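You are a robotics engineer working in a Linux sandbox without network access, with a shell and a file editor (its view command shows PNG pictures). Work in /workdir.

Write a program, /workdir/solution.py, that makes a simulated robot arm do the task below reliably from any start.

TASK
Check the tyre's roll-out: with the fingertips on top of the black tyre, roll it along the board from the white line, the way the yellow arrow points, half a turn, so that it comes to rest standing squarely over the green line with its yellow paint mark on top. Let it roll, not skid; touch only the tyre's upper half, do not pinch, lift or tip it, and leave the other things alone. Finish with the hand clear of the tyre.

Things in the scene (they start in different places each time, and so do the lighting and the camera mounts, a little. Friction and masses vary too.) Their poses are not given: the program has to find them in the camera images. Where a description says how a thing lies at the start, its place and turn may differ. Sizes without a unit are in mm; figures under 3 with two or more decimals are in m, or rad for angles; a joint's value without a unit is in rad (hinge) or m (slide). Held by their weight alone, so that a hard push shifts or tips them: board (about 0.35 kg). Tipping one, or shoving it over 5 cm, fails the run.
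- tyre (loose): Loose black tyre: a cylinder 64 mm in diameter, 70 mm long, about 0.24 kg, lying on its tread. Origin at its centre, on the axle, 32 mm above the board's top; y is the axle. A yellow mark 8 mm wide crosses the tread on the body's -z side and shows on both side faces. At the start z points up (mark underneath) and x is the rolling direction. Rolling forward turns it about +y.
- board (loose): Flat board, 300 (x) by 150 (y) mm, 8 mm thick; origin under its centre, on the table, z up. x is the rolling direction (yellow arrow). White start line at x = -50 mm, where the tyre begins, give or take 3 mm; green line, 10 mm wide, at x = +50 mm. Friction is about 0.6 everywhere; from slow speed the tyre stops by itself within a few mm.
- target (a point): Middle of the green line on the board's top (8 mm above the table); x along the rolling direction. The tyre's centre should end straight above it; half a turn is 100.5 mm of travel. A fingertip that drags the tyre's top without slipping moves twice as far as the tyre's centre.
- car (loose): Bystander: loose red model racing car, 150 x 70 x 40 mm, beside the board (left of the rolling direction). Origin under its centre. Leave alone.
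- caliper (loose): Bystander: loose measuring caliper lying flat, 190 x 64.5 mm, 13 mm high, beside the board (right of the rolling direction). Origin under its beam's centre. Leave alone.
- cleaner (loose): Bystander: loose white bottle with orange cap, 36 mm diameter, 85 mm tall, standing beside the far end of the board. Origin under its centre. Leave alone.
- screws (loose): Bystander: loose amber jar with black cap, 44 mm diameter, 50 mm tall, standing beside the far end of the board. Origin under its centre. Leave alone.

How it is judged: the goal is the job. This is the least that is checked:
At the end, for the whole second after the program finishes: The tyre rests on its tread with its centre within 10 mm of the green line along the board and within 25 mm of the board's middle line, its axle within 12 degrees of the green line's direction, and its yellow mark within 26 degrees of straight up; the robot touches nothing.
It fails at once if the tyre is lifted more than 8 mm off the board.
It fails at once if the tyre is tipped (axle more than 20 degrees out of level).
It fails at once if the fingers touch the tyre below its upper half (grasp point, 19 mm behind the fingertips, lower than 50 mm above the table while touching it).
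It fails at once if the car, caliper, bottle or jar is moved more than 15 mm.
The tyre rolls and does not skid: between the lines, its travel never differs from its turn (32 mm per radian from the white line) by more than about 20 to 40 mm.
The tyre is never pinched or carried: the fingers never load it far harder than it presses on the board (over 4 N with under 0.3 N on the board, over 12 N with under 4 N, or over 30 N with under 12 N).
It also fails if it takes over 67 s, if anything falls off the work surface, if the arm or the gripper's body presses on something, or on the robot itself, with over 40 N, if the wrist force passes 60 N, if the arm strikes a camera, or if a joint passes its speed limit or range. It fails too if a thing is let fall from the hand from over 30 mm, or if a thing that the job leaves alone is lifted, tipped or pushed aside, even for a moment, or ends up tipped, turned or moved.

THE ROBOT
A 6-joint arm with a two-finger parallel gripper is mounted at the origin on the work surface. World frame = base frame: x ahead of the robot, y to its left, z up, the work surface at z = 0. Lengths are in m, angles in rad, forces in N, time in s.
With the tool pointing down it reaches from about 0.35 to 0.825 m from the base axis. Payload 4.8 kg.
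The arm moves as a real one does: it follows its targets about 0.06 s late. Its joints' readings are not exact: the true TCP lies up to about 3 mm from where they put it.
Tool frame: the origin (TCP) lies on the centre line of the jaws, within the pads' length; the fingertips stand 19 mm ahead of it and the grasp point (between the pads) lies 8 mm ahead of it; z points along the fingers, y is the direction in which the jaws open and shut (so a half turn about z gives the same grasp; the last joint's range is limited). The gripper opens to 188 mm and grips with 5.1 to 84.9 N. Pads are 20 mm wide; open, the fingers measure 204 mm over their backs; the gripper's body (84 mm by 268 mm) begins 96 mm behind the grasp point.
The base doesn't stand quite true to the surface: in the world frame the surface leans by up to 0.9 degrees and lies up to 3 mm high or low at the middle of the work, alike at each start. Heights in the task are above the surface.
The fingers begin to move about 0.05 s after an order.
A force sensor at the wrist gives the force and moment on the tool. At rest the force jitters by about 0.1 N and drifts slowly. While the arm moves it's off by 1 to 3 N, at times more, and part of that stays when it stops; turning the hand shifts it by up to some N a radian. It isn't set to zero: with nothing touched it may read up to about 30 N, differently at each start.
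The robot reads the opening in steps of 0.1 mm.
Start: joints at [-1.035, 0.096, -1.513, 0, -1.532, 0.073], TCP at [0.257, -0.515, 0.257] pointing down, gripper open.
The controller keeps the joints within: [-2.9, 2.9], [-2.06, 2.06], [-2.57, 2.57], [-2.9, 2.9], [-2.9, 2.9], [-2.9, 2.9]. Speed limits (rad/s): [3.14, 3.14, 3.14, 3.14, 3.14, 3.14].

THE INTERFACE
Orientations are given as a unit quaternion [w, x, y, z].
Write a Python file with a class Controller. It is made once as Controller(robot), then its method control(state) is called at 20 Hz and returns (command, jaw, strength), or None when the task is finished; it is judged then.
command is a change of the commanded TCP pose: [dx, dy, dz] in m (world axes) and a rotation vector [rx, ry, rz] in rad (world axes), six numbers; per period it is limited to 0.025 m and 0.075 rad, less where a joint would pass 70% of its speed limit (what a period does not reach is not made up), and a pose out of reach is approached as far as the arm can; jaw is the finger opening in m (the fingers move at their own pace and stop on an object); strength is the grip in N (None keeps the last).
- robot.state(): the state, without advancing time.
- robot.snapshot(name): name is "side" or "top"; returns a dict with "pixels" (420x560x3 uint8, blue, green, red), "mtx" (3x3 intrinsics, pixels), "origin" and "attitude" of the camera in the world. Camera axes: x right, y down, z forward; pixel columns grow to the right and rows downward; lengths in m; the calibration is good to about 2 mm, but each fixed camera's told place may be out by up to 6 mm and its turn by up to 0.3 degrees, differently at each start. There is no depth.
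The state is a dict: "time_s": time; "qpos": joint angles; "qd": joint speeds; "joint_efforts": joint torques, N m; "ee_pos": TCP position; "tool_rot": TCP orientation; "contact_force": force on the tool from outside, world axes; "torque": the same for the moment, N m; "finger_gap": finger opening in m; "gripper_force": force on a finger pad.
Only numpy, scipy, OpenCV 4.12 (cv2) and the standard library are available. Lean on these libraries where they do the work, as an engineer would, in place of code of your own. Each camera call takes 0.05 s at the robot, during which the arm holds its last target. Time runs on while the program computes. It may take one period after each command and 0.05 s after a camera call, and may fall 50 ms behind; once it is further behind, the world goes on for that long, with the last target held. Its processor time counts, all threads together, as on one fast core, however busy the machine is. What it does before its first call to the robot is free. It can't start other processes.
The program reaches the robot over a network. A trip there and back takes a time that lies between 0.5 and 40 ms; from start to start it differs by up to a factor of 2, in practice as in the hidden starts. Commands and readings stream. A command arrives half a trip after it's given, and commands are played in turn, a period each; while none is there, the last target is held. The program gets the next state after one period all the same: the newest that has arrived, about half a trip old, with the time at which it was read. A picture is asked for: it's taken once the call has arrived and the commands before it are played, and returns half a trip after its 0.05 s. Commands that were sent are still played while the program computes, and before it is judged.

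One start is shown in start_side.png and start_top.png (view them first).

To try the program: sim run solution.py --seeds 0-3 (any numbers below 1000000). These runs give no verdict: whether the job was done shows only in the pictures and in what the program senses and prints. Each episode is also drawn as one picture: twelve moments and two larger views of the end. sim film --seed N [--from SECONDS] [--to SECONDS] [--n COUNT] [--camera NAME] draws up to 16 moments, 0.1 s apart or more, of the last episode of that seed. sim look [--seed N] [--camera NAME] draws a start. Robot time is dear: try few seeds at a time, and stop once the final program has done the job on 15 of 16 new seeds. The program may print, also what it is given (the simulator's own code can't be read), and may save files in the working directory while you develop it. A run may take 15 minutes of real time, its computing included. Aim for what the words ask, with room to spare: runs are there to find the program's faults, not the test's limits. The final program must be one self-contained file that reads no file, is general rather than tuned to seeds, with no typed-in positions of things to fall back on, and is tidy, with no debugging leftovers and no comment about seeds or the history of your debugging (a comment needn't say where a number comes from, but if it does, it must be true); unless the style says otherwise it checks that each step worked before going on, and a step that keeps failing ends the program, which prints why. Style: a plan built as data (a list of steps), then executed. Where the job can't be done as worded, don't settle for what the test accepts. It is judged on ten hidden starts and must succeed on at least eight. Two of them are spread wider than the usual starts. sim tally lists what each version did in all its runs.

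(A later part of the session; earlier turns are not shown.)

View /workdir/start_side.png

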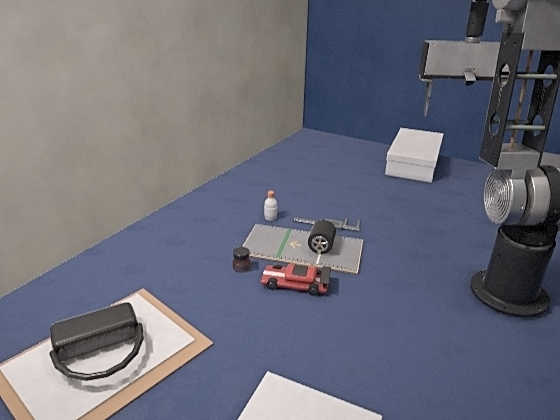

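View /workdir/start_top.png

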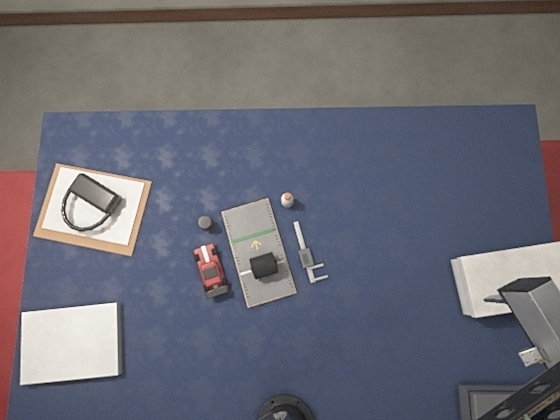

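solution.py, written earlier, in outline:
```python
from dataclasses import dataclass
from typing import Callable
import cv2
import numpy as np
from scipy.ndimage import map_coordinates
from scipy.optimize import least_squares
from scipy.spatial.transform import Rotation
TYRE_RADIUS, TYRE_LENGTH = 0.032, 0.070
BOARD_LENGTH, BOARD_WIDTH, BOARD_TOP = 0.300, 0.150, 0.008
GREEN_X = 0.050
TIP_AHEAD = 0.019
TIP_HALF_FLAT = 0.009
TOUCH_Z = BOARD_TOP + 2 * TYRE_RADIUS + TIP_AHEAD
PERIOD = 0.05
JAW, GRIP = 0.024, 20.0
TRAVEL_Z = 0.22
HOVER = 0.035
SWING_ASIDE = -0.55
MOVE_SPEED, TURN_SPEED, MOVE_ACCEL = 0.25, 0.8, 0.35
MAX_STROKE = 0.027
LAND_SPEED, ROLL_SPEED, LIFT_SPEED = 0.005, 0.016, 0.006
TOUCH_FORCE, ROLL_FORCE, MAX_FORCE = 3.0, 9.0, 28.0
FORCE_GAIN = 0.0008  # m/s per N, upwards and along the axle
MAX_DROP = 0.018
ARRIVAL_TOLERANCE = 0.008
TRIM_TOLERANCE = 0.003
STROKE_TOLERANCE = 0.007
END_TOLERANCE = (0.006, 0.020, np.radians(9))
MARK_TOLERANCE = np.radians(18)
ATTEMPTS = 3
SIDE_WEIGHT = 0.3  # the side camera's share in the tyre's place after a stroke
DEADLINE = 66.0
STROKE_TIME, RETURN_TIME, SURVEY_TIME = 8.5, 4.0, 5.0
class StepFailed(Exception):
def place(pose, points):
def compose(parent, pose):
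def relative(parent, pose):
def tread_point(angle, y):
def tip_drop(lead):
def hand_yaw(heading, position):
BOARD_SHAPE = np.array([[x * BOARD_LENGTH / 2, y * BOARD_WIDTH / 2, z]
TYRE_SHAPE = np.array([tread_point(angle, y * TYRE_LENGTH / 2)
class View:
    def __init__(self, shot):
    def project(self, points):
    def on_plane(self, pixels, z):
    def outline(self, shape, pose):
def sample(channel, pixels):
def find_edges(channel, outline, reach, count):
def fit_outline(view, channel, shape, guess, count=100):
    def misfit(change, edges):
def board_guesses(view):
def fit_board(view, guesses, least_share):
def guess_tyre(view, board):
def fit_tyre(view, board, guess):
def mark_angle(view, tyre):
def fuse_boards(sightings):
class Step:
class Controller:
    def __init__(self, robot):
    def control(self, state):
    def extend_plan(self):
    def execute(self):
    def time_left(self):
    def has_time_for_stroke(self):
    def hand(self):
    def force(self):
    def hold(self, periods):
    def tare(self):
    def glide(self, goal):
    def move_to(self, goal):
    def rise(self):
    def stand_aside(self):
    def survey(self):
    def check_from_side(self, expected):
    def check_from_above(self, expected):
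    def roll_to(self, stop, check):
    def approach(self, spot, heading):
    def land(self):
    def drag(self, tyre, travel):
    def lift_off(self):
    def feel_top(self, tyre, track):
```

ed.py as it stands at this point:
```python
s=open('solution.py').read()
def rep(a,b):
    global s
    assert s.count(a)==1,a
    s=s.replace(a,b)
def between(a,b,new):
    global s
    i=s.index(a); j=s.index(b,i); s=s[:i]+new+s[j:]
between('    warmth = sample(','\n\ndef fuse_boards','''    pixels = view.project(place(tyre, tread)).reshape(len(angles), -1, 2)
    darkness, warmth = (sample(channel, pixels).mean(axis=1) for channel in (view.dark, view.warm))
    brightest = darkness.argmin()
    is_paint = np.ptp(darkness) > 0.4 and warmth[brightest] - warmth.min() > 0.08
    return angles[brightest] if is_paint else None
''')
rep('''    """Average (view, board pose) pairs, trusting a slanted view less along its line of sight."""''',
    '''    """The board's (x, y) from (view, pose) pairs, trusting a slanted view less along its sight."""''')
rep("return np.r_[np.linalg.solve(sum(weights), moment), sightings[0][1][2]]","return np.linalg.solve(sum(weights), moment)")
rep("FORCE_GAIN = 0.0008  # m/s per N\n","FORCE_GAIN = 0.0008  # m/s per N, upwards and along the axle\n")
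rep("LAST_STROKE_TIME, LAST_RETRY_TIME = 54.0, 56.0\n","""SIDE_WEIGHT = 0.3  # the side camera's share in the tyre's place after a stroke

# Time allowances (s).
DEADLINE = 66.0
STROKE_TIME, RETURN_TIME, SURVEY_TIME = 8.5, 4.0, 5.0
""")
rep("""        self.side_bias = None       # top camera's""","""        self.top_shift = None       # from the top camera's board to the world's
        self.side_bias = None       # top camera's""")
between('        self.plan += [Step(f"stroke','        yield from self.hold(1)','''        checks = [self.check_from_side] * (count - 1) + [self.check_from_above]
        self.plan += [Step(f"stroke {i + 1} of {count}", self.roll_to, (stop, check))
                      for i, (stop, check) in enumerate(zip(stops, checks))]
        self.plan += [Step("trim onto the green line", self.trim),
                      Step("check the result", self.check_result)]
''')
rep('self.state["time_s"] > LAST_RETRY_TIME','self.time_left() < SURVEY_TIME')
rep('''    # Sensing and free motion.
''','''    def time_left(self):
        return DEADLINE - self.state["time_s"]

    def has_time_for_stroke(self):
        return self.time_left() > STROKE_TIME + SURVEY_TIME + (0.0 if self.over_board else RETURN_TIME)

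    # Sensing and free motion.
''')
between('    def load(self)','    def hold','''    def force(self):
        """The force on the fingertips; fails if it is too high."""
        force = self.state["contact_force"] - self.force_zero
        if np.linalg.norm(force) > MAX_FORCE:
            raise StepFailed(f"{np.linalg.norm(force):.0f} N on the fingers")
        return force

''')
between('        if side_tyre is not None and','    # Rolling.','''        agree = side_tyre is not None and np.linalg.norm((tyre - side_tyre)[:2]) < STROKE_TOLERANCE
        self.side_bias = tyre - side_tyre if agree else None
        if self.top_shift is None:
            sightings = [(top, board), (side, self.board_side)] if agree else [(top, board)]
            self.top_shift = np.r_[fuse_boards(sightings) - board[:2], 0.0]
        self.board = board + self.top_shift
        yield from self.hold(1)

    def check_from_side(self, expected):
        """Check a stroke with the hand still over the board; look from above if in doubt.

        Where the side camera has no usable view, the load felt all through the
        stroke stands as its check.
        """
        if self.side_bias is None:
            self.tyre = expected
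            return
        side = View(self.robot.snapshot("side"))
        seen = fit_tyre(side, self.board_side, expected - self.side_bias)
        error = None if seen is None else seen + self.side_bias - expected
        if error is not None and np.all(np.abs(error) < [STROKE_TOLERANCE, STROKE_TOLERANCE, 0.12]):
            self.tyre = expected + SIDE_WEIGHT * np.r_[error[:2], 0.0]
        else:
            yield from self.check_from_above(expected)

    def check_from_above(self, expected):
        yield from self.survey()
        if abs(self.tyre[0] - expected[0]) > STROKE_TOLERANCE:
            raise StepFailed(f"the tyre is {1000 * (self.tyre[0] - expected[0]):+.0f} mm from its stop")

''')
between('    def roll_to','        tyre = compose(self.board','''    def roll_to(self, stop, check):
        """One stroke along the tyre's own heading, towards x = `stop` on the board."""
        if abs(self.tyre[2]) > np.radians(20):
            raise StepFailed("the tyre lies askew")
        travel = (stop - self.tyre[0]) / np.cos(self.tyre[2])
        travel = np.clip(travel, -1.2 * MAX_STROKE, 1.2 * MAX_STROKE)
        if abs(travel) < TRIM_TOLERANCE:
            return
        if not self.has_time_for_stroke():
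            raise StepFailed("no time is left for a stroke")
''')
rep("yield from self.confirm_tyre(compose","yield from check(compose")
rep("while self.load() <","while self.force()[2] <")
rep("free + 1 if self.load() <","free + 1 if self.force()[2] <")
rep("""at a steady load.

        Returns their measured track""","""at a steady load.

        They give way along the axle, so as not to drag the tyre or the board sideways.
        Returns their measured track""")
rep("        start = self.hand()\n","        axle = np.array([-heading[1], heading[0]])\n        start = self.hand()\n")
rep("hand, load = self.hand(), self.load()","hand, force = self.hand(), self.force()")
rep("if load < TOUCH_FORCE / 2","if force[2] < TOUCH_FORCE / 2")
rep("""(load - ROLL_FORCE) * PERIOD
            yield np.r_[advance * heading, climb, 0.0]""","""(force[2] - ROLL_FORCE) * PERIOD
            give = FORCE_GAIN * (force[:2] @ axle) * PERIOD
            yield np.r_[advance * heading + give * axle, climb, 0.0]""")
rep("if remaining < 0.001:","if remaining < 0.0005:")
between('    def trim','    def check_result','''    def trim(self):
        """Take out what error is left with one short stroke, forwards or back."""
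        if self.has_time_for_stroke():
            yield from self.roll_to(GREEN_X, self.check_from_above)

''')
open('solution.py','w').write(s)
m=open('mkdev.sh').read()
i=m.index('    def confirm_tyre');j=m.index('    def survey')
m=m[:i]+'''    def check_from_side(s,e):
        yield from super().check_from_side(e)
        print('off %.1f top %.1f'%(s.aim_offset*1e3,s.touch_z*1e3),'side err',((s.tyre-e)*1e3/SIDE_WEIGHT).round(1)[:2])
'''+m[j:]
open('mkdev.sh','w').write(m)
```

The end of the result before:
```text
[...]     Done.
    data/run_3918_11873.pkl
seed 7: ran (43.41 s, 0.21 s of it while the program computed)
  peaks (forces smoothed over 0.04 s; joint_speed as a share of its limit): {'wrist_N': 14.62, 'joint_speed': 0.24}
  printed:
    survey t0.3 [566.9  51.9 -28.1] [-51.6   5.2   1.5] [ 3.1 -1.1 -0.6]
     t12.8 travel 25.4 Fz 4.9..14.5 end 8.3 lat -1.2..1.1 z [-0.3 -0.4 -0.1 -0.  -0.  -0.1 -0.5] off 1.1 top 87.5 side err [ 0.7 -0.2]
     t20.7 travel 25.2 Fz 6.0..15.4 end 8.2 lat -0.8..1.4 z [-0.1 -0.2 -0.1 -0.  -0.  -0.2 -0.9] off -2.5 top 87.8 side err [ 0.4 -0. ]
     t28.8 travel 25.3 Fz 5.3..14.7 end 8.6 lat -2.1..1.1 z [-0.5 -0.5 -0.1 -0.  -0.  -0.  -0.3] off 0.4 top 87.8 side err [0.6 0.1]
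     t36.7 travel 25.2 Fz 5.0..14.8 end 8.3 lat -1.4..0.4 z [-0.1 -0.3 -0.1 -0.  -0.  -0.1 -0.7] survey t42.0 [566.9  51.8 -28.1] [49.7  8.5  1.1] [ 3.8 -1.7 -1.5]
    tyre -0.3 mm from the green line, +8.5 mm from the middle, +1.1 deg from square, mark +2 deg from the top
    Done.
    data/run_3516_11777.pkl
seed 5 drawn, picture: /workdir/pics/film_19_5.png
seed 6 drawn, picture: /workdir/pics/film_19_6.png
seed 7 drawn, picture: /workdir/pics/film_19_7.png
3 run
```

```bash
cd /workdir; sed -n '18,56p;215,470p' solution.py; awk 'length>110' solution.py; sim run solution.py --seeds 100-107
```

```text

# The scene and the hand (m).
TYRE_RADIUS, TYRE_LENGTH = 0.032, 0.070
BOARD_LENGTH, BOARD_WIDTH, BOARD_TOP = 0.300, 0.150, 0.008
GREEN_X = 0.050
TIP_AHEAD = 0.019
TIP_HALF_FLAT = 0.009
TOUCH_Z = BOARD_TOP + 2 * TYRE_RADIUS + TIP_AHEAD

# Free motion (m, rad, s).
PERIOD = 0.05
JAW, GRIP = 0.024, 20.0
TRAVEL_Z = 0.22
HOVER = 0.035
SWING_ASIDE = -0.55
MOVE_SPEED, TURN_SPEED, MOVE_ACCEL = 0.25, 0.8, 0.35

# Strokes (m, s, N).
MAX_STROKE = 0.027
LAND_SPEED, ROLL_SPEED, LIFT_SPEED = 0.005, 0.016, 0.006
TOUCH_FORCE, ROLL_FORCE, MAX_FORCE = 3.0, 9.0, 28.0
FORCE_GAIN = 0.0008  # m/s per N, upwards and along the axle
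MAX_DROP = 0.018

# Checks.
ARRIVAL_TOLERANCE = 0.008
TRIM_TOLERANCE = 0.003
STROKE_TOLERANCE = 0.007
END_TOLERANCE = (0.006, 0.020, np.radians(9))
MARK_TOLERANCE = np.radians(18)
ATTEMPTS = 3
SIDE_WEIGHT = 0.3  # the side camera's share in the tyre's place after a stroke

# Time allowances (s).
DEADLINE = 66.0
STROKE_TIME, RETURN_TIME, SURVEY_TIME = 8.5, 4.0, 5.0


class StepFailed(Exception):
    tread = [tread_point(angle, y) for angle in angles for y in np.linspace(-0.025, 0.025, 11)]
    pixels = view.project(place(tyre, tread)).reshape(len(angles), -1, 2)
    darkness, warmth = (sample(channel, pixels).mean(axis=1) for channel in (view.dark, view.warm))
    brightest = darkness.argmin()
    is_paint = np.ptp(darkness) > 0.4 and warmth[brightest] - warmth.min() > 0.08
    return angles[brightest] if is_paint else None


def fuse_boards(sightings):
    """The board's (x, y) from (view, pose) pairs, trusting a slanted view less along its sight."""
    weights = []
    for view, pose in sightings:
        ray = np.r_[pose[:2], BOARD_TOP] - view.origin
        ray /= np.linalg.norm(ray)
        weights.append(np.eye(2) - np.outer(ray[:2], ray[:2]))
    moment = sum(weight @ pose[:2] for weight, (_, pose) in zip(weights, sightings))
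    return np.linalg.solve(sum(weights), moment)


# -------------------------------------------------------------- controller

@dataclass
class Step:
    name: str
    action: Callable  # a generator of hand moves (dx, dy, dz, dyaw), one per period
    args: tuple = ()


class Controller:
    def __init__(self, robot):
        self.robot = robot
        self.state = None
        self.target = None          # commanded hand (x, y, z, yaw)
        self.force_zero = np.zeros(3)
        self.board = None           # in the world, from both cameras
        self.board_top = None       # as the top camera sees it
        self.board_side = None      # as the side camera sees it
        self.top_shift = None       # from the top camera's board to the world's
        self.side_bias = None       # top camera's tyre pose minus the side camera's
        self.tyre = None            # on the board
        self.mark = None
        self.touch_z = None         # TCP height with the fingertips on the tyre's top
        self.aim_offset = 0.0       # the tyre as felt minus as seen, along the board
        self.over_board = False
        self.plan = [Step("find the board and the tyre", self.survey),
                     Step("plan the strokes", self.extend_plan)]
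        self.moves = self.execute()

    def control(self, state):
        self.state = state
        if self.target is None:
            self.target = self.hand()
        move = next(self.moves, None)
        if move is None:
            return None
        self.target = self.target + move
        return np.r_[move[:3], 0.0, 0.0, move[3]], JAW, GRIP

    def extend_plan(self):
        """Add equal strokes up to the green line, then the trimming and the last check."""
        count = int(np.ceil(abs(GREEN_X - self.tyre[0]) / MAX_STROKE))
        stops = np.linspace(self.tyre[0], GREEN_X, count + 1)[1:]
        checks = [self.check_from_side] * (count - 1) + [self.check_from_above]
        self.plan += [Step(f"stroke {i + 1} of {count}", self.roll_to, (stop, check))
                      for i, (stop, check) in enumerate(zip(stops, checks))]
        self.plan += [Step("trim onto the green line", self.trim),
                      Step("check the result", self.check_result)]
        yield from self.hold(1)

    def execute(self):
        """Run the plan. A failed step is tried again after a fresh look from above."""
        for step in self.plan:
            for attempt in range(ATTEMPTS):
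                try:
                    if attempt and step.action != self.survey:
                        yield from self.survey()
                    yield from step.action(*step.args)
                    break
                except StepFailed as failure:
                    print(f"{step.name}: {failure}")
                    yield from self.rise()
                    if attempt == ATTEMPTS - 1 or self.time_left() < SURVEY_TIME:
                        print(f"Giving up: '{step.name}' keeps failing or time is short.")
                        return
        print("Done.")

    def time_left(self):
        return DEADLINE - self.state["time_s"]

    def has_time_for_stroke(self):
        return self.time_left() > STROKE_TIME + SURVEY_TIME + (0.0 if self.over_board else RETURN_TIME)

    # Sensing and free motion.

    def hand(self):
        """The measured (x, y, z, yaw), with the yaw unwrapped about the base's direction."""
        position = np.asarray(self.state["ee_pos"])
        ahead = Rotation.from_quat(self.state["tool_rot"], scalar_first=True).apply([1.0, 0.0, 0.0])
        azimuth = np.arctan2(position[1], position[0])
        twist = (np.arctan2(ahead[1], ahead[0]) - azimuth + np.pi) % (2 * np.pi) - np.pi
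        return np.r_[position, azimuth + twist]

    def force(self):
        """The force on the fingertips; fails if it is too high."""
        force = self.state["contact_force"] - self.force_zero
        if np.linalg.norm(force) > MAX_FORCE:
            raise StepFailed(f"{np.linalg.norm(force):.0f} N on the fingers")
        return force

    def hold(self, periods):
        for _ in range(periods):
            yield np.zeros(4)

    def tare(self):
        readings = []
        for move in self.hold(4):
            yield move
            readings.append(self.state["contact_force"])
        self.force_zero = np.mean(readings, axis=0)

    def glide(self, goal):
        """Take the commanded pose smoothly along a straight line."""
        change = goal - self.target
        distance = np.linalg.norm(change[:3])
        duration = max(distance / MOVE_SPEED, abs(change[3]) / TURN_SPEED,
                       np.pi * np.sqrt(distance / (2 * MOVE_ACCEL)), PERIOD)
        phases = np.linspace(0, np.pi, int(np.ceil(duration / PERIOD)) + 1)
        for share in np.diff(-np.cos(phases) / 2):
            yield share * change

    def move_to(self, goal):
        """Glide to a pose and wait for the hand, whose joints may stick a few mm off it."""
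        yield from self.glide(goal)
        yield from self.hold(4)
        for _ in range(10):
            error = np.linalg.norm((self.hand() - goal)[:3])
            if error < ARRIVAL_TOLERANCE / 3:
                return
            yield from self.hold(1)
        if error > ARRIVAL_TOLERANCE:
            raise StepFailed(f"the hand stops {1000 * error:.0f} mm from its place")

    def rise(self):
        yield from self.glide(np.r_[self.target[:2], max(self.target[2], TRAVEL_Z), self.target[3]])

    def stand_aside(self):
        """Swing about the base, out of the top camera's view of the board."""
        yield from self.rise()
        x, y, yaw = compose([0.0, 0.0, SWING_ASIDE], self.target[[0, 1, 3]])
        yield from self.glide(np.array([x, y, self.target[2], yaw]))
        yield from self.hold(3)
        self.over_board = False

    # Looking.

    def survey(self):
        """Measure the board, the tyre and its mark with the hand out of the way."""
        if self.over_board:
            yield from self.stand_aside()
        top, side = (View(self.robot.snapshot(name)) for name in ("top", "side"))
        board = fit_board(top, board_guesses(top) if self.board is None else [self.board_top], 0.75)
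        if board is None:
            raise StepFailed("the board is not seen")
        tyre = fit_tyre(top, board, guess_tyre(top, board))
        if tyre is None:
            raise StepFailed("the tyre is not seen on the board")
        self.board_top, self.tyre = board, tyre
        self.mark = mark_angle(top, compose(board, tyre))

        self.board_side = fit_board(side, [board], 0.5)
        side_tyre = None if self.board_side is None else fit_tyre(side, self.board_side, tyre)
        agree = side_tyre is not None and np.linalg.norm((tyre - side_tyre)[:2]) < STROKE_TOLERANCE
        self.side_bias = tyre - side_tyre if agree else None
        if self.top_shift is None:
            sightings = [(top, board), (side, self.board_side)] if agree else [(top, board)]
            self.top_shift = np.r_[fuse_boards(sightings) - board[:2], 0.0]
        self.board = board + self.top_shift
        yield from self.hold(1)

    def check_from_side(self, expected):
        """Check a stroke with the hand still over the board; look from above if in doubt.

        Where the side camera has no usable view, the load felt all through the
        stroke stands as its check.
        """
        if self.side_bias is None:
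            self.tyre = expected
            return
        side = View(self.robot.snapshot("side"))
        seen = fit_tyre(side, self.board_side, expected - self.side_bias)
        error = None if seen is None else seen + self.side_bias - expected
        if error is not None and np.all(np.abs(error) < [STROKE_TOLERANCE, STROKE_TOLERANCE, 0.12]):
            self.tyre = expected + SIDE_WEIGHT * np.r_[error[:2], 0.0]
        else:
            yield from self.check_from_above(expected)

    def check_from_above(self, expected):
        yield from self.survey()
        if abs(self.tyre[0] - expected[0]) > STROKE_TOLERANCE:
            raise StepFailed(f"the tyre is {1000 * (self.tyre[0] - expected[0]):+.0f} mm from its stop")

    # Rolling.

    def roll_to(self, stop, check):
        """One stroke along the tyre's own heading, towards x = `stop` on the board."""
        if abs(self.tyre[2]) > np.radians(20):
            raise StepFailed("the tyre lies askew")
        travel = (stop - self.tyre[0]) / np.cos(self.tyre[2])
        travel = np.clip(travel, -1.2 * MAX_STROKE, 1.2 * MAX_STROKE)
        if abs(travel) < TRIM_TOLERANCE:
            return
        if not self.has_time_for_stroke():
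            raise StepFailed("no time is left for a stroke")
        tyre = compose(self.board, self.tyre)
        yield from self.approach(place(tyre, [self.aim_offset - travel / 2, 0.0, 0.0]), tyre[2])
        yield from self.land()
        track = yield from self.drag(tyre, travel)
        yield from self.lift_off()
        self.feel_top(tyre, track)
        yield from check(compose(self.tyre, [travel, 0.0, 0.0]))

    def approach(self, spot, heading):
        """Bring the fingertips, side by side along the axle, just above the landing spot."""
        height = TOUCH_Z + 0.010 if self.touch_z is None else self.touch_z + 0.005
        goal = np.r_[spot[:2], height, hand_yaw(heading, spot)]
        if not self.over_board:
            self.over_board = True
            yield from self.glide(np.r_[goal[:2], TRAVEL_Z, goal[3]])
            yield from self.glide(goal + [0.0, 0.0, HOVER, 0.0])
            yield from self.hold(10)
            self.target = self.hand()  # drops the offset between summed commands and the settled arm
        yield from self.move_to(goal)
        if abs(self.state["finger_gap"] - JAW) > 0.004:
            raise StepFailed("the jaws are not at their rolling width")

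    def land(self):
        yield from self.tare()
        while self.force()[2] < TOUCH_FORCE:
            if self.target[2] < TOUCH_Z - MAX_DROP:
                raise StepFailed("no tyre under the fingertips")
            yield np.array([0.0, 0.0, -LAND_SPEED * PERIOD, 0.0])
        yield from self.hold(3)

    def drag(self, tyre, travel):
        """Move the fingertips by twice `travel`, following the tread at a steady load.

        They give way along the axle, so as not to drag the tyre or the board sideways.
        Returns their measured track as rows of (distance ahead of the axle's start, height).
        """
        sign = np.sign(travel)
        heading = np.array([np.cos(tyre[2]), np.sin(tyre[2])])
        axle = np.array([-heading[1], heading[0]])
        start = self.hand()
        track, speed, unloaded = [], 0.0, 0
        for _ in range(int((2 * abs(travel) / ROLL_SPEED + 3.0) / PERIOD)):
            hand, force = self.hand(), self.force()
seed 100: ran (41.91 s, 0.15 s of it while the program computed)
  peaks (forces smoothed over 0.04 s; joint_speed as a share of its limit): {'wrist_N': 14.63, 'joint_speed': 0.23}
  printed:
    tyre -0.8 mm from the green line, +5.4 mm from the middle, +2.3 deg from square, mark -10 deg from the top
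    Done.
seed 101: ran (42.52 s, 0.2 s of it while the program computed)
  peaks (forces smoothed over 0.04 s; joint_speed as a share of its limit): {'wrist_N': 14.86, 'joint_speed': 0.23}
  printed:
    tyre -1.2 mm from the green line, +6.6 mm from the middle, -1.2 deg from square, mark -2 deg from the top
    Done.
seed 102: ran (43.66 s, 0.19 s of it while the program computed)
  peaks (forces smoothed over 0.04 s; joint_speed as a share of its limit): {'wrist_N': 15.03, 'joint_speed': 0.27}
  printed:
    tyre +1.4 mm from the green line, +0.5 mm from the middle, +0.3 deg from square, mark +1 deg from the top
    Done.
seed 103: ran (42.07 s, 0.16 s of it while the program computed)
  peaks (forces smoothed over 0.04 s; joint_speed as a share of its limit): {'wrist_N': 14.98, 'joint_speed': 0.26}
  printed:
    tyre +0.0 mm from the green line, -5.7 mm from the middle, +1.2 deg from square, mark -6 deg from the top
    Done.
seed 104: ran (43.46 s, 0.17 s of it while the program computed)
  peaks (forces smoothed over 0.04 s; joint_speed as a share of its limit): {'wrist_N': 14.38, 'joint_speed': 0.26}
  printed:
    tyre +0.3 mm from the green line, +3.8 mm from the middle, -1.0 deg from square, mark +3 deg from the top
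    Done.
seed 105: ran (43.22 s, 0.17 s of it while the program computed)
  peaks (forces smoothed over 0.04 s; joint_speed as a share of its limit): {'wrist_N': 14.79, 'joint_speed': 0.26}
  printed:
    tyre +1.1 mm from the green line, -5.3 mm from the middle, +1.0 deg from square, mark +2 deg from the top
    Done.
seed 106: ran (42.39 s, 0.17 s of it while the program computed)
  peaks (forces smoothed over 0.04 s; joint_speed as a share of its limit): {'wrist_N': 14.86, 'joint_speed': 0.2}
  printed:
    tyre -0.3 mm from the green line, -9.8 mm from the middle, -1.8 deg from square, mark -5 deg from the top
    Done.
seed 107: ran (42.64 s, 0.19 s of it while the program computed)
  peaks (forces smoothed over 0.04 s; joint_speed as a share of its limit): {'wrist_N': 16.33, 'joint_speed': 0.2}
  printed:
    tyre +0.4 mm from the green line, -1.9 mm from the middle, +2.7 deg from square, mark -1 deg from the top
    Done.
seed 100 drawn, picture: /workdir/pics/film_27_100.png
seed 101 drawn, picture: /workdir/pics/film_27_101.png
seed 102 drawn, picture: /workdir/pics/film_27_102.png
seed 103 drawn, picture: /workdir/pics/film_27_103.png
seed 104 drawn, picture: /workdir/pics/film_27_104.png
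seed 105 drawn, picture: /workdir/pics/film_27_105.png
seed 106 drawn, picture: /workdir/pics/film_27_106.png
seed 107 drawn, picture: /workdir/pics/film_27_107.png
8 run
```

```bash
cd /workdir; sim run solution.py --seeds 108-115 | grep -v drawn; python3 -c "
import cv2,glob
F=[sorted(glob.glob('pics/film_*_%d.png'%s))[-1] for s in range(100,116)]
I=[cv2.imread(f) for f in F]
T=[cv2.resize(i[675+110:675+350,150:450],None,fx=1.6,fy=1.6,interpolation=cv2.INTER_CUBIC) for i in I]
cv2.imwrite('z.png',cv2.vconcat([cv2.hconcat(T[k:k+4]) for k in range(0,16,4)]))"; sim tally solution.py
```

View /workdir/z.png

View /workdir/pics/film_27_107.png

```text
seed 108: ran (43.24 s, 0.2 s of it while the program computed)
  peaks (forces smoothed over 0.04 s; joint_speed as a share of its limit): {'wrist_N': 13.88, 'joint_speed': 0.21}
  printed:
    tyre -0.7 mm from the green line, -3.3 mm from the middle, +2.8 deg from square, mark +1 deg from the top
    Done.
seed 109: ran (43.53 s, 0.19 s of it while the program computed)
  peaks (forces smoothed over 0.04 s; joint_speed as a share of its limit): {'wrist_N': 13.85, 'joint_speed': 0.25}
  printed:
    tyre +0.7 mm from the green line, -3.8 mm from the middle, +0.0 deg from square, mark -3 deg from the top
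    Done.
seed 110: ran (43.18 s, 0.16 s of it while the program computed)
  peaks (forces smoothed over 0.04 s; joint_speed as a share of its limit): {'wrist_N': 14.06, 'joint_speed': 0.22}
  printed:
    tyre -2.2 mm from the green line, +8.7 mm from the middle, +0.3 deg from square, mark -2 deg from the top
    Done.
seed 111: ran (42.34 s, 0.19 s of it while the program computed)
  peaks (forces smoothed over 0.04 s; joint_speed as a share of its limit): {'wrist_N': 16.26, 'joint_speed': 0.17}
  printed:
    tyre +0.9 mm from the green line, -2.1 mm from the middle, +1.7 deg from square, mark -4 deg from the top
    Done.
seed 112: ran (43.62 s, 0.17 s of it while the program computed)
  peaks (forces smoothed over 0.04 s; joint_speed as a share of its limit): {'wrist_N': 14.51, 'joint_speed': 0.27}
  printed:
    tyre -0.5 mm from the green line, -3.1 mm from the middle, -1.8 deg from square, mark +5 deg from the top
    Done.
seed 113: ran (42.48 s, 0.18 s of it while the program computed)
  peaks (forces smoothed over 0.04 s; joint_speed as a share of its limit): {'wrist_N': 15.26, 'joint_speed': 0.19}
  printed:
    tyre -0.9 mm from the green line, +4.7 mm from the middle, -3.1 deg from square, mark -4 deg from the top
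    Done.
seed 114: ran (42.41 s, 0.21 s of it while the program computed)
  peaks (forces smoothed over 0.04 s; joint_speed as a share of its limit): {'wrist_N': 16.48, 'joint_speed': 0.2}
  printed:
    tyre +0.4 mm from the green line, +1.9 mm from the middle, -0.2 deg from square, mark +0 deg from the top
    Done.
seed 115: ran (44.13 s, 0.3 s of it while the program computed)
  peaks (forces smoothed over 0.04 s; joint_speed as a share of its limit): {'wrist_N': 15.77, 'joint_speed': 0.18}
  printed:
    check the result: tyre -0.1 mm from the green line, -6.5 mm from the middle, -0.7 deg from square, mark not seen
    check the result: tyre -0.1 mm from the green line, -6.6 mm from the middle, -0.7 deg from square, mark not seen
    check the result: tyre -0.1 mm from the green line, -6.5 mm from the middle, -0.6 deg from square, mark not seen
    Giving up: 'check the result' keeps failing or time is short.
8 run
version 1, probe.py: 8 runs, on seeds 0-7; peak wrist force 0 N, highest fall 0 mm, largest shift of a thing to be left alone 0 mm
version 2, exp.py: 1 runs, on seeds 1; peak wrist force 17 N, highest fall 0 mm, largest shift of a thing to be left alone 0 mm
version 3, dev.py: 3 runs, on seeds 2-4; peak wrist force 15 N, highest fall 0 mm, largest shift of a thing to be left alone 0 mm
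version 4, dev.py: 1 runs, on seeds 3; peak wrist force 15 N, highest fall 0 mm, largest shift of a thing to be left alone 0 mm
version 5, inj1.py: 1 runs, on seeds 2; peak wrist force 14 N, highest fall 0 mm, largest shift of a thing to be left alone 0 mm
version 6, inj-1.py: 1 runs, on seeds 4; peak wrist force 15 N, highest fall 0 mm, largest shift of a thing to be left alone 0 mm
version 7, inj1.py: 1 runs, on seeds 2; peak wrist force 16 N, highest fall 0 mm, largest shift of a thing to be left alone 0 mm
version 8, dev.py: 3 runs, on seeds 5-7; peak wrist force 15 N, highest fall 0 mm, largest shift of a thing to be left alone 0 mm
version 9, solution.py as it stands: 16 runs, on seeds 100-115; peak wrist force 16 N, highest fall 0 mm, largest shift of a thing to be left alone 0 mm
```

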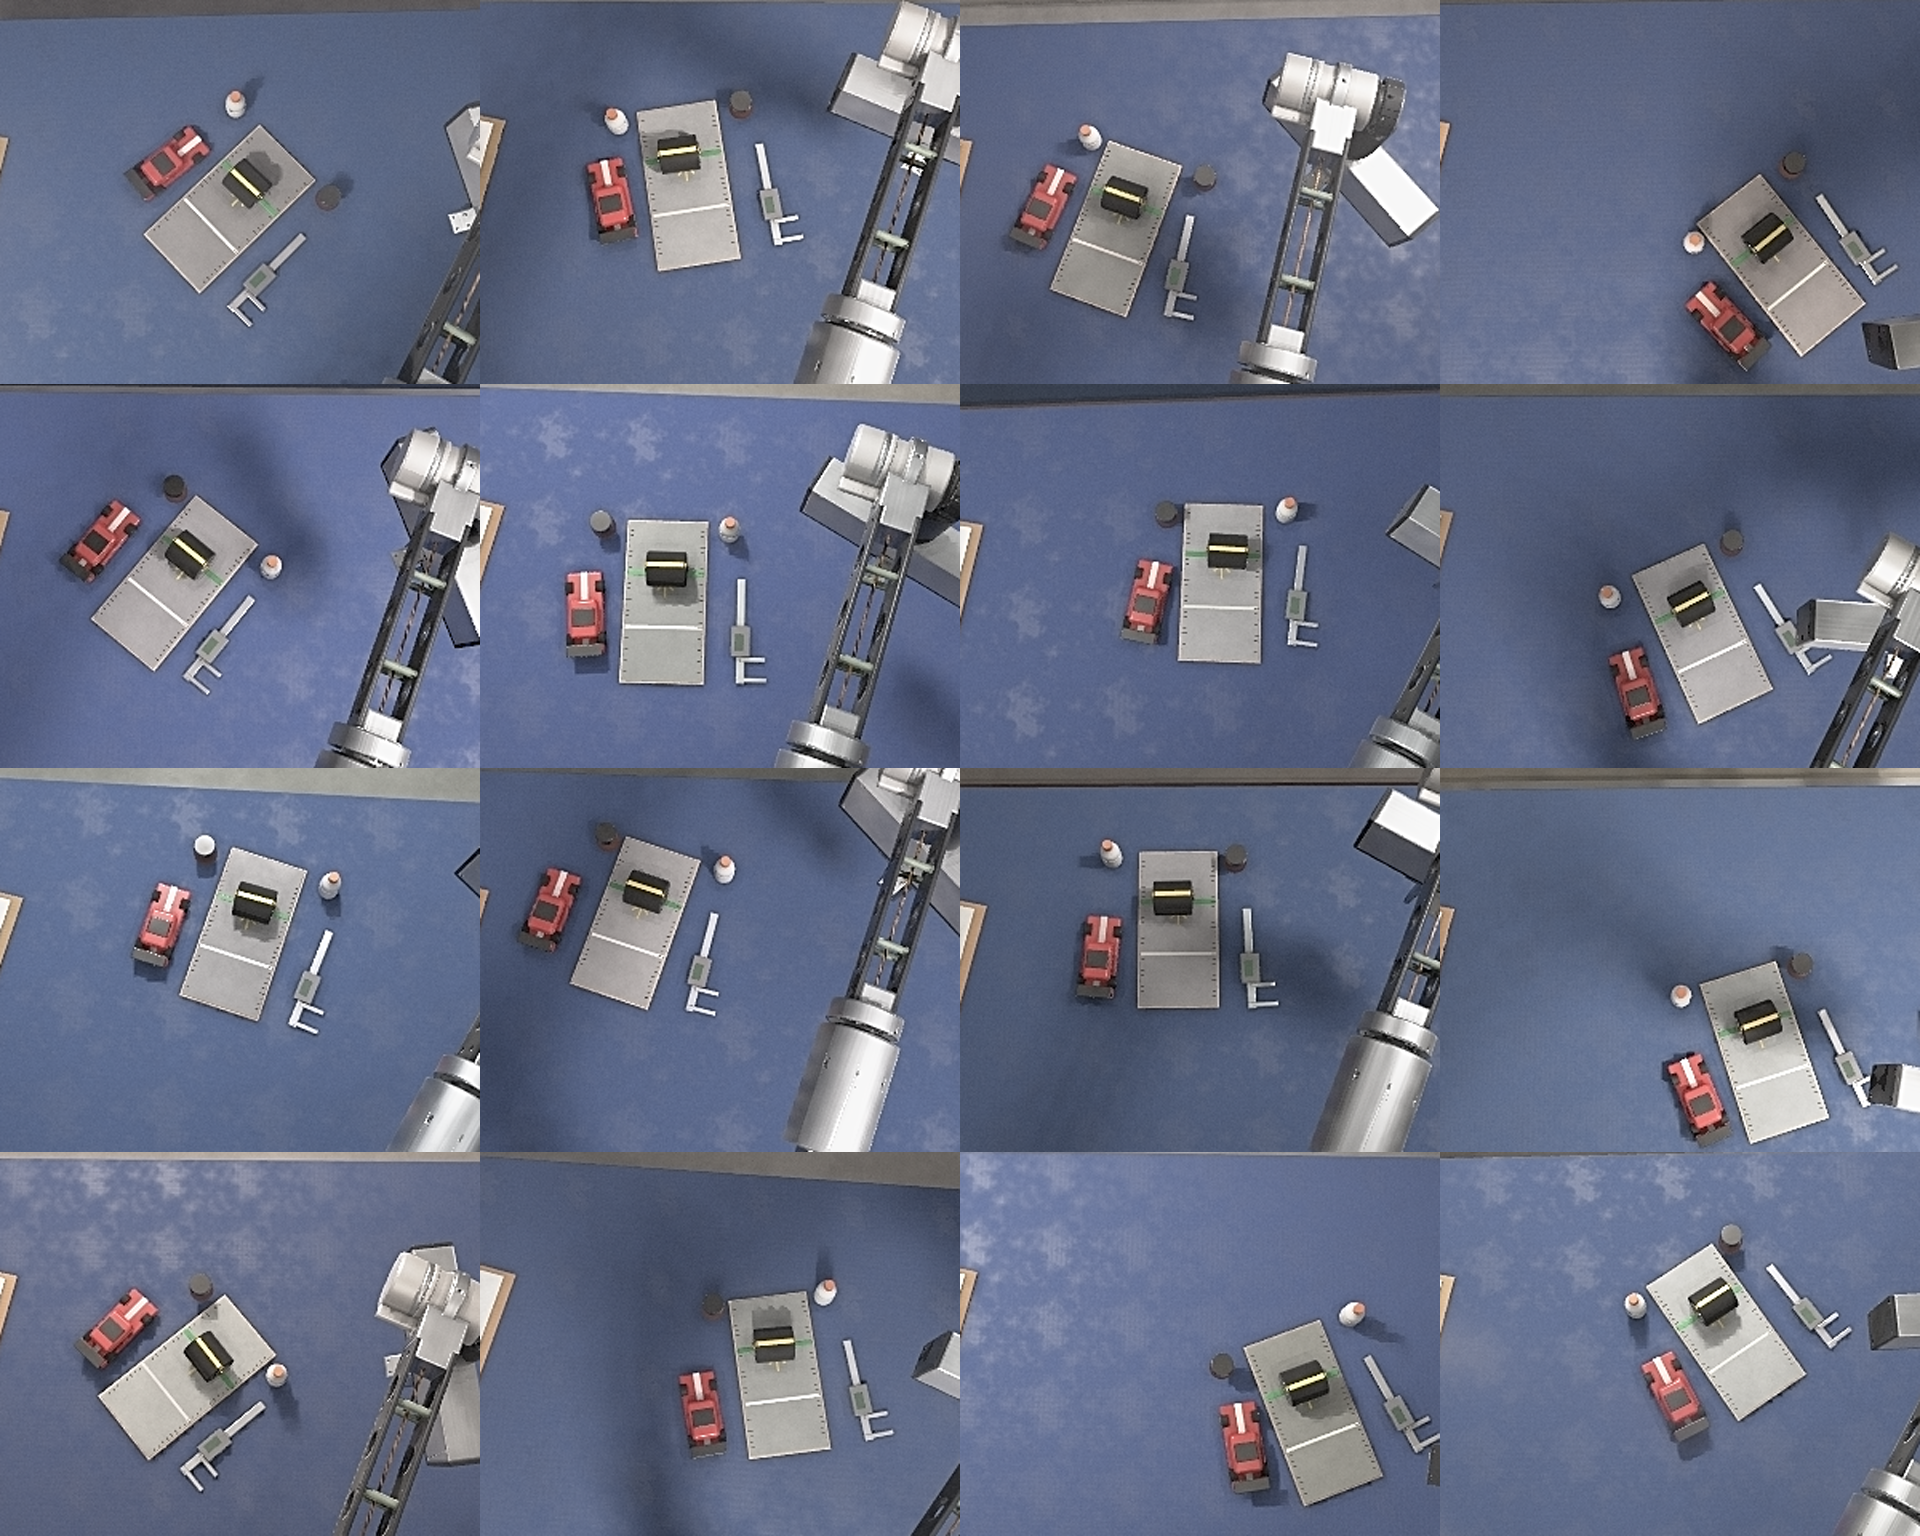

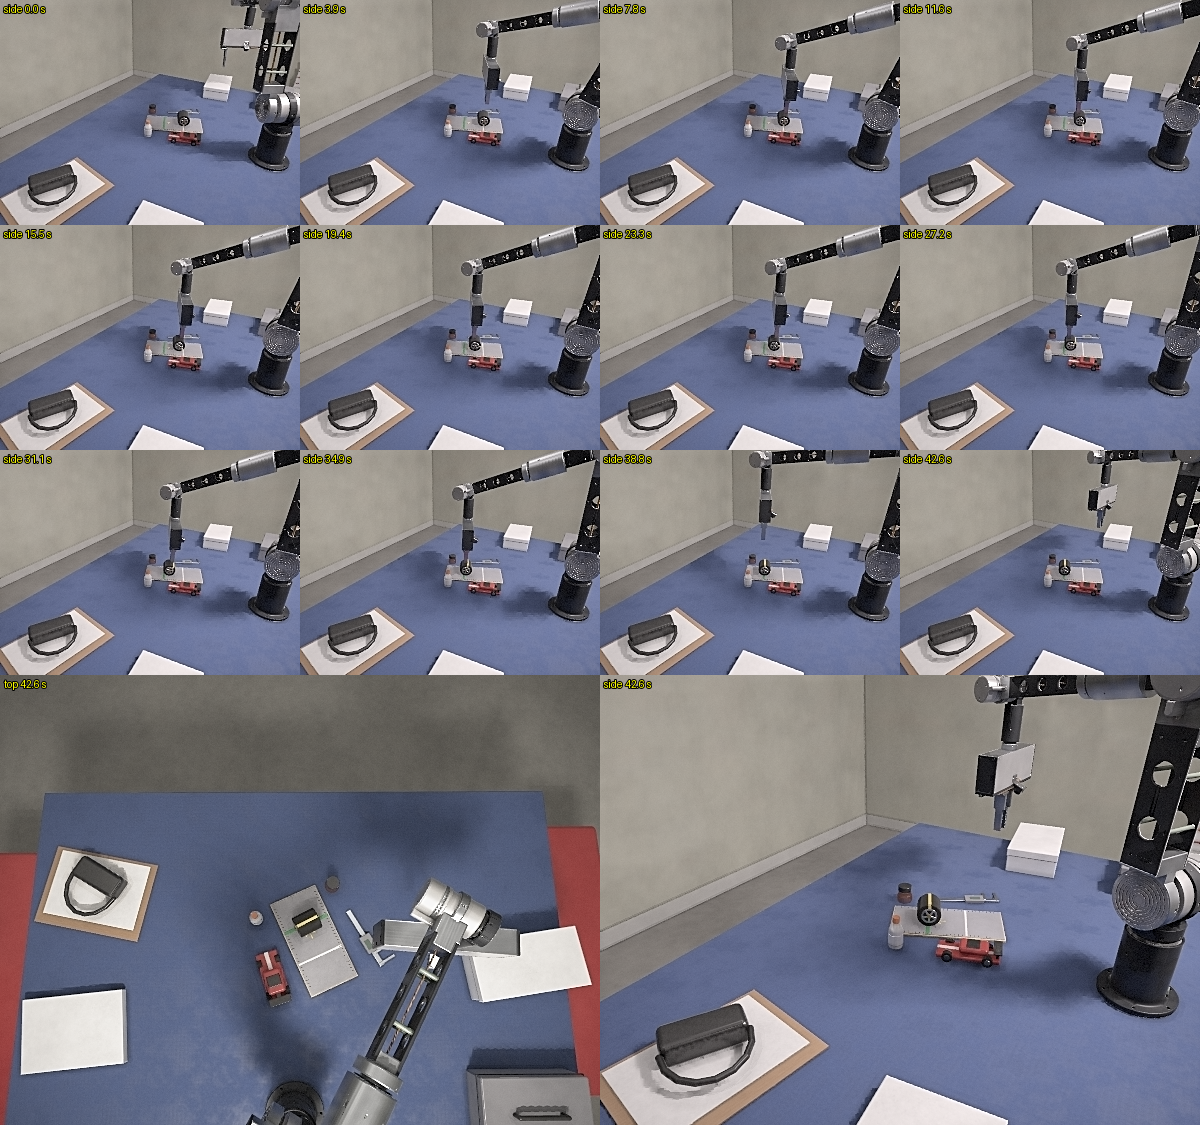

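```bash
cd /workdir; python3 - <<'E'
exec(open('ed.py').read().split("between('    warmth")[0])
rep('''    brightest = darkness.argmin()
    is_paint = np.ptp(darkness) > 0.4 and warmth[brightest] - warmth.min() > 0.08
    return angles[brightest] if is_paint else None
''','''    brightest = angles[darkness.argmin()]
    # Glare can bleach the middle of the stripe, so its flanks count for the colour too.
    stripe = np.abs(angles - brightest) < np.radians(15)
    is_paint = np.ptp(darkness) > 0.4 and warmth[stripe].max() - warmth.min() > 0.08
    return brightest if is_paint else None
''')
open('solution.py','w').write(s)
E
python3 - <<'E'
from solution import *
import pickle,glob
for f in glob.glob('data/run_*'):
    _,sh=pickle.load(open(f,'rb')); o=[]
    b=None
    for s in (sh[0][1],sh[-2][1]):
        v=View(s); b=fit_board(v,board_guesses(v) if b is None else [b],.75); m=mark_angle(v,compose(b,fit_tyre(v,b,guess_tyre(v,b)))); o.append(m if m is None else round(np.degrees(m)))
    print('start/end mark',o)
E
sim run solution.py --seeds 115-116; sim tally solution.py | tail -1
```

```text
start/end mark [None, 2]
start/end mark [None, 4]
start/end mark [None, -8]
start/end mark [None, -5]
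start/end mark [None, -5]
start/end mark [None, 2]
seed 115: ran (43.39 s, 0.17 s of it while the program computed)
  peaks (forces smoothed over 0.04 s; joint_speed as a share of its limit): {'wrist_N': 15.77, 'joint_speed': 0.18}
  printed:
    tyre -0.1 mm from the green line, -6.5 mm from the middle, -0.7 deg from square, mark +5 deg from the top
    Done.
seed 116: ran (43.42 s, 0.2 s of it while the program computed)
  peaks (forces smoothed over 0.04 s; joint_speed as a share of its limit): {'wrist_N': 13.99, 'joint_speed': 0.23}
  printed:
    tyre -0.9 mm from the green line, +0.1 mm from the middle, -0.1 deg from square, mark -1 deg from the top
    Done.
seed 115 drawn, picture: /workdir/pics/film_37_115.png
seed 116 drawn, picture: /workdir/pics/film_37_116.png
2 run
version 10, solution.py as it stands: 2 runs, on seeds 115-116; peak wrist force 16 N, highest fall 0 mm, largest shift of a thing to be left alone 0 mm
```

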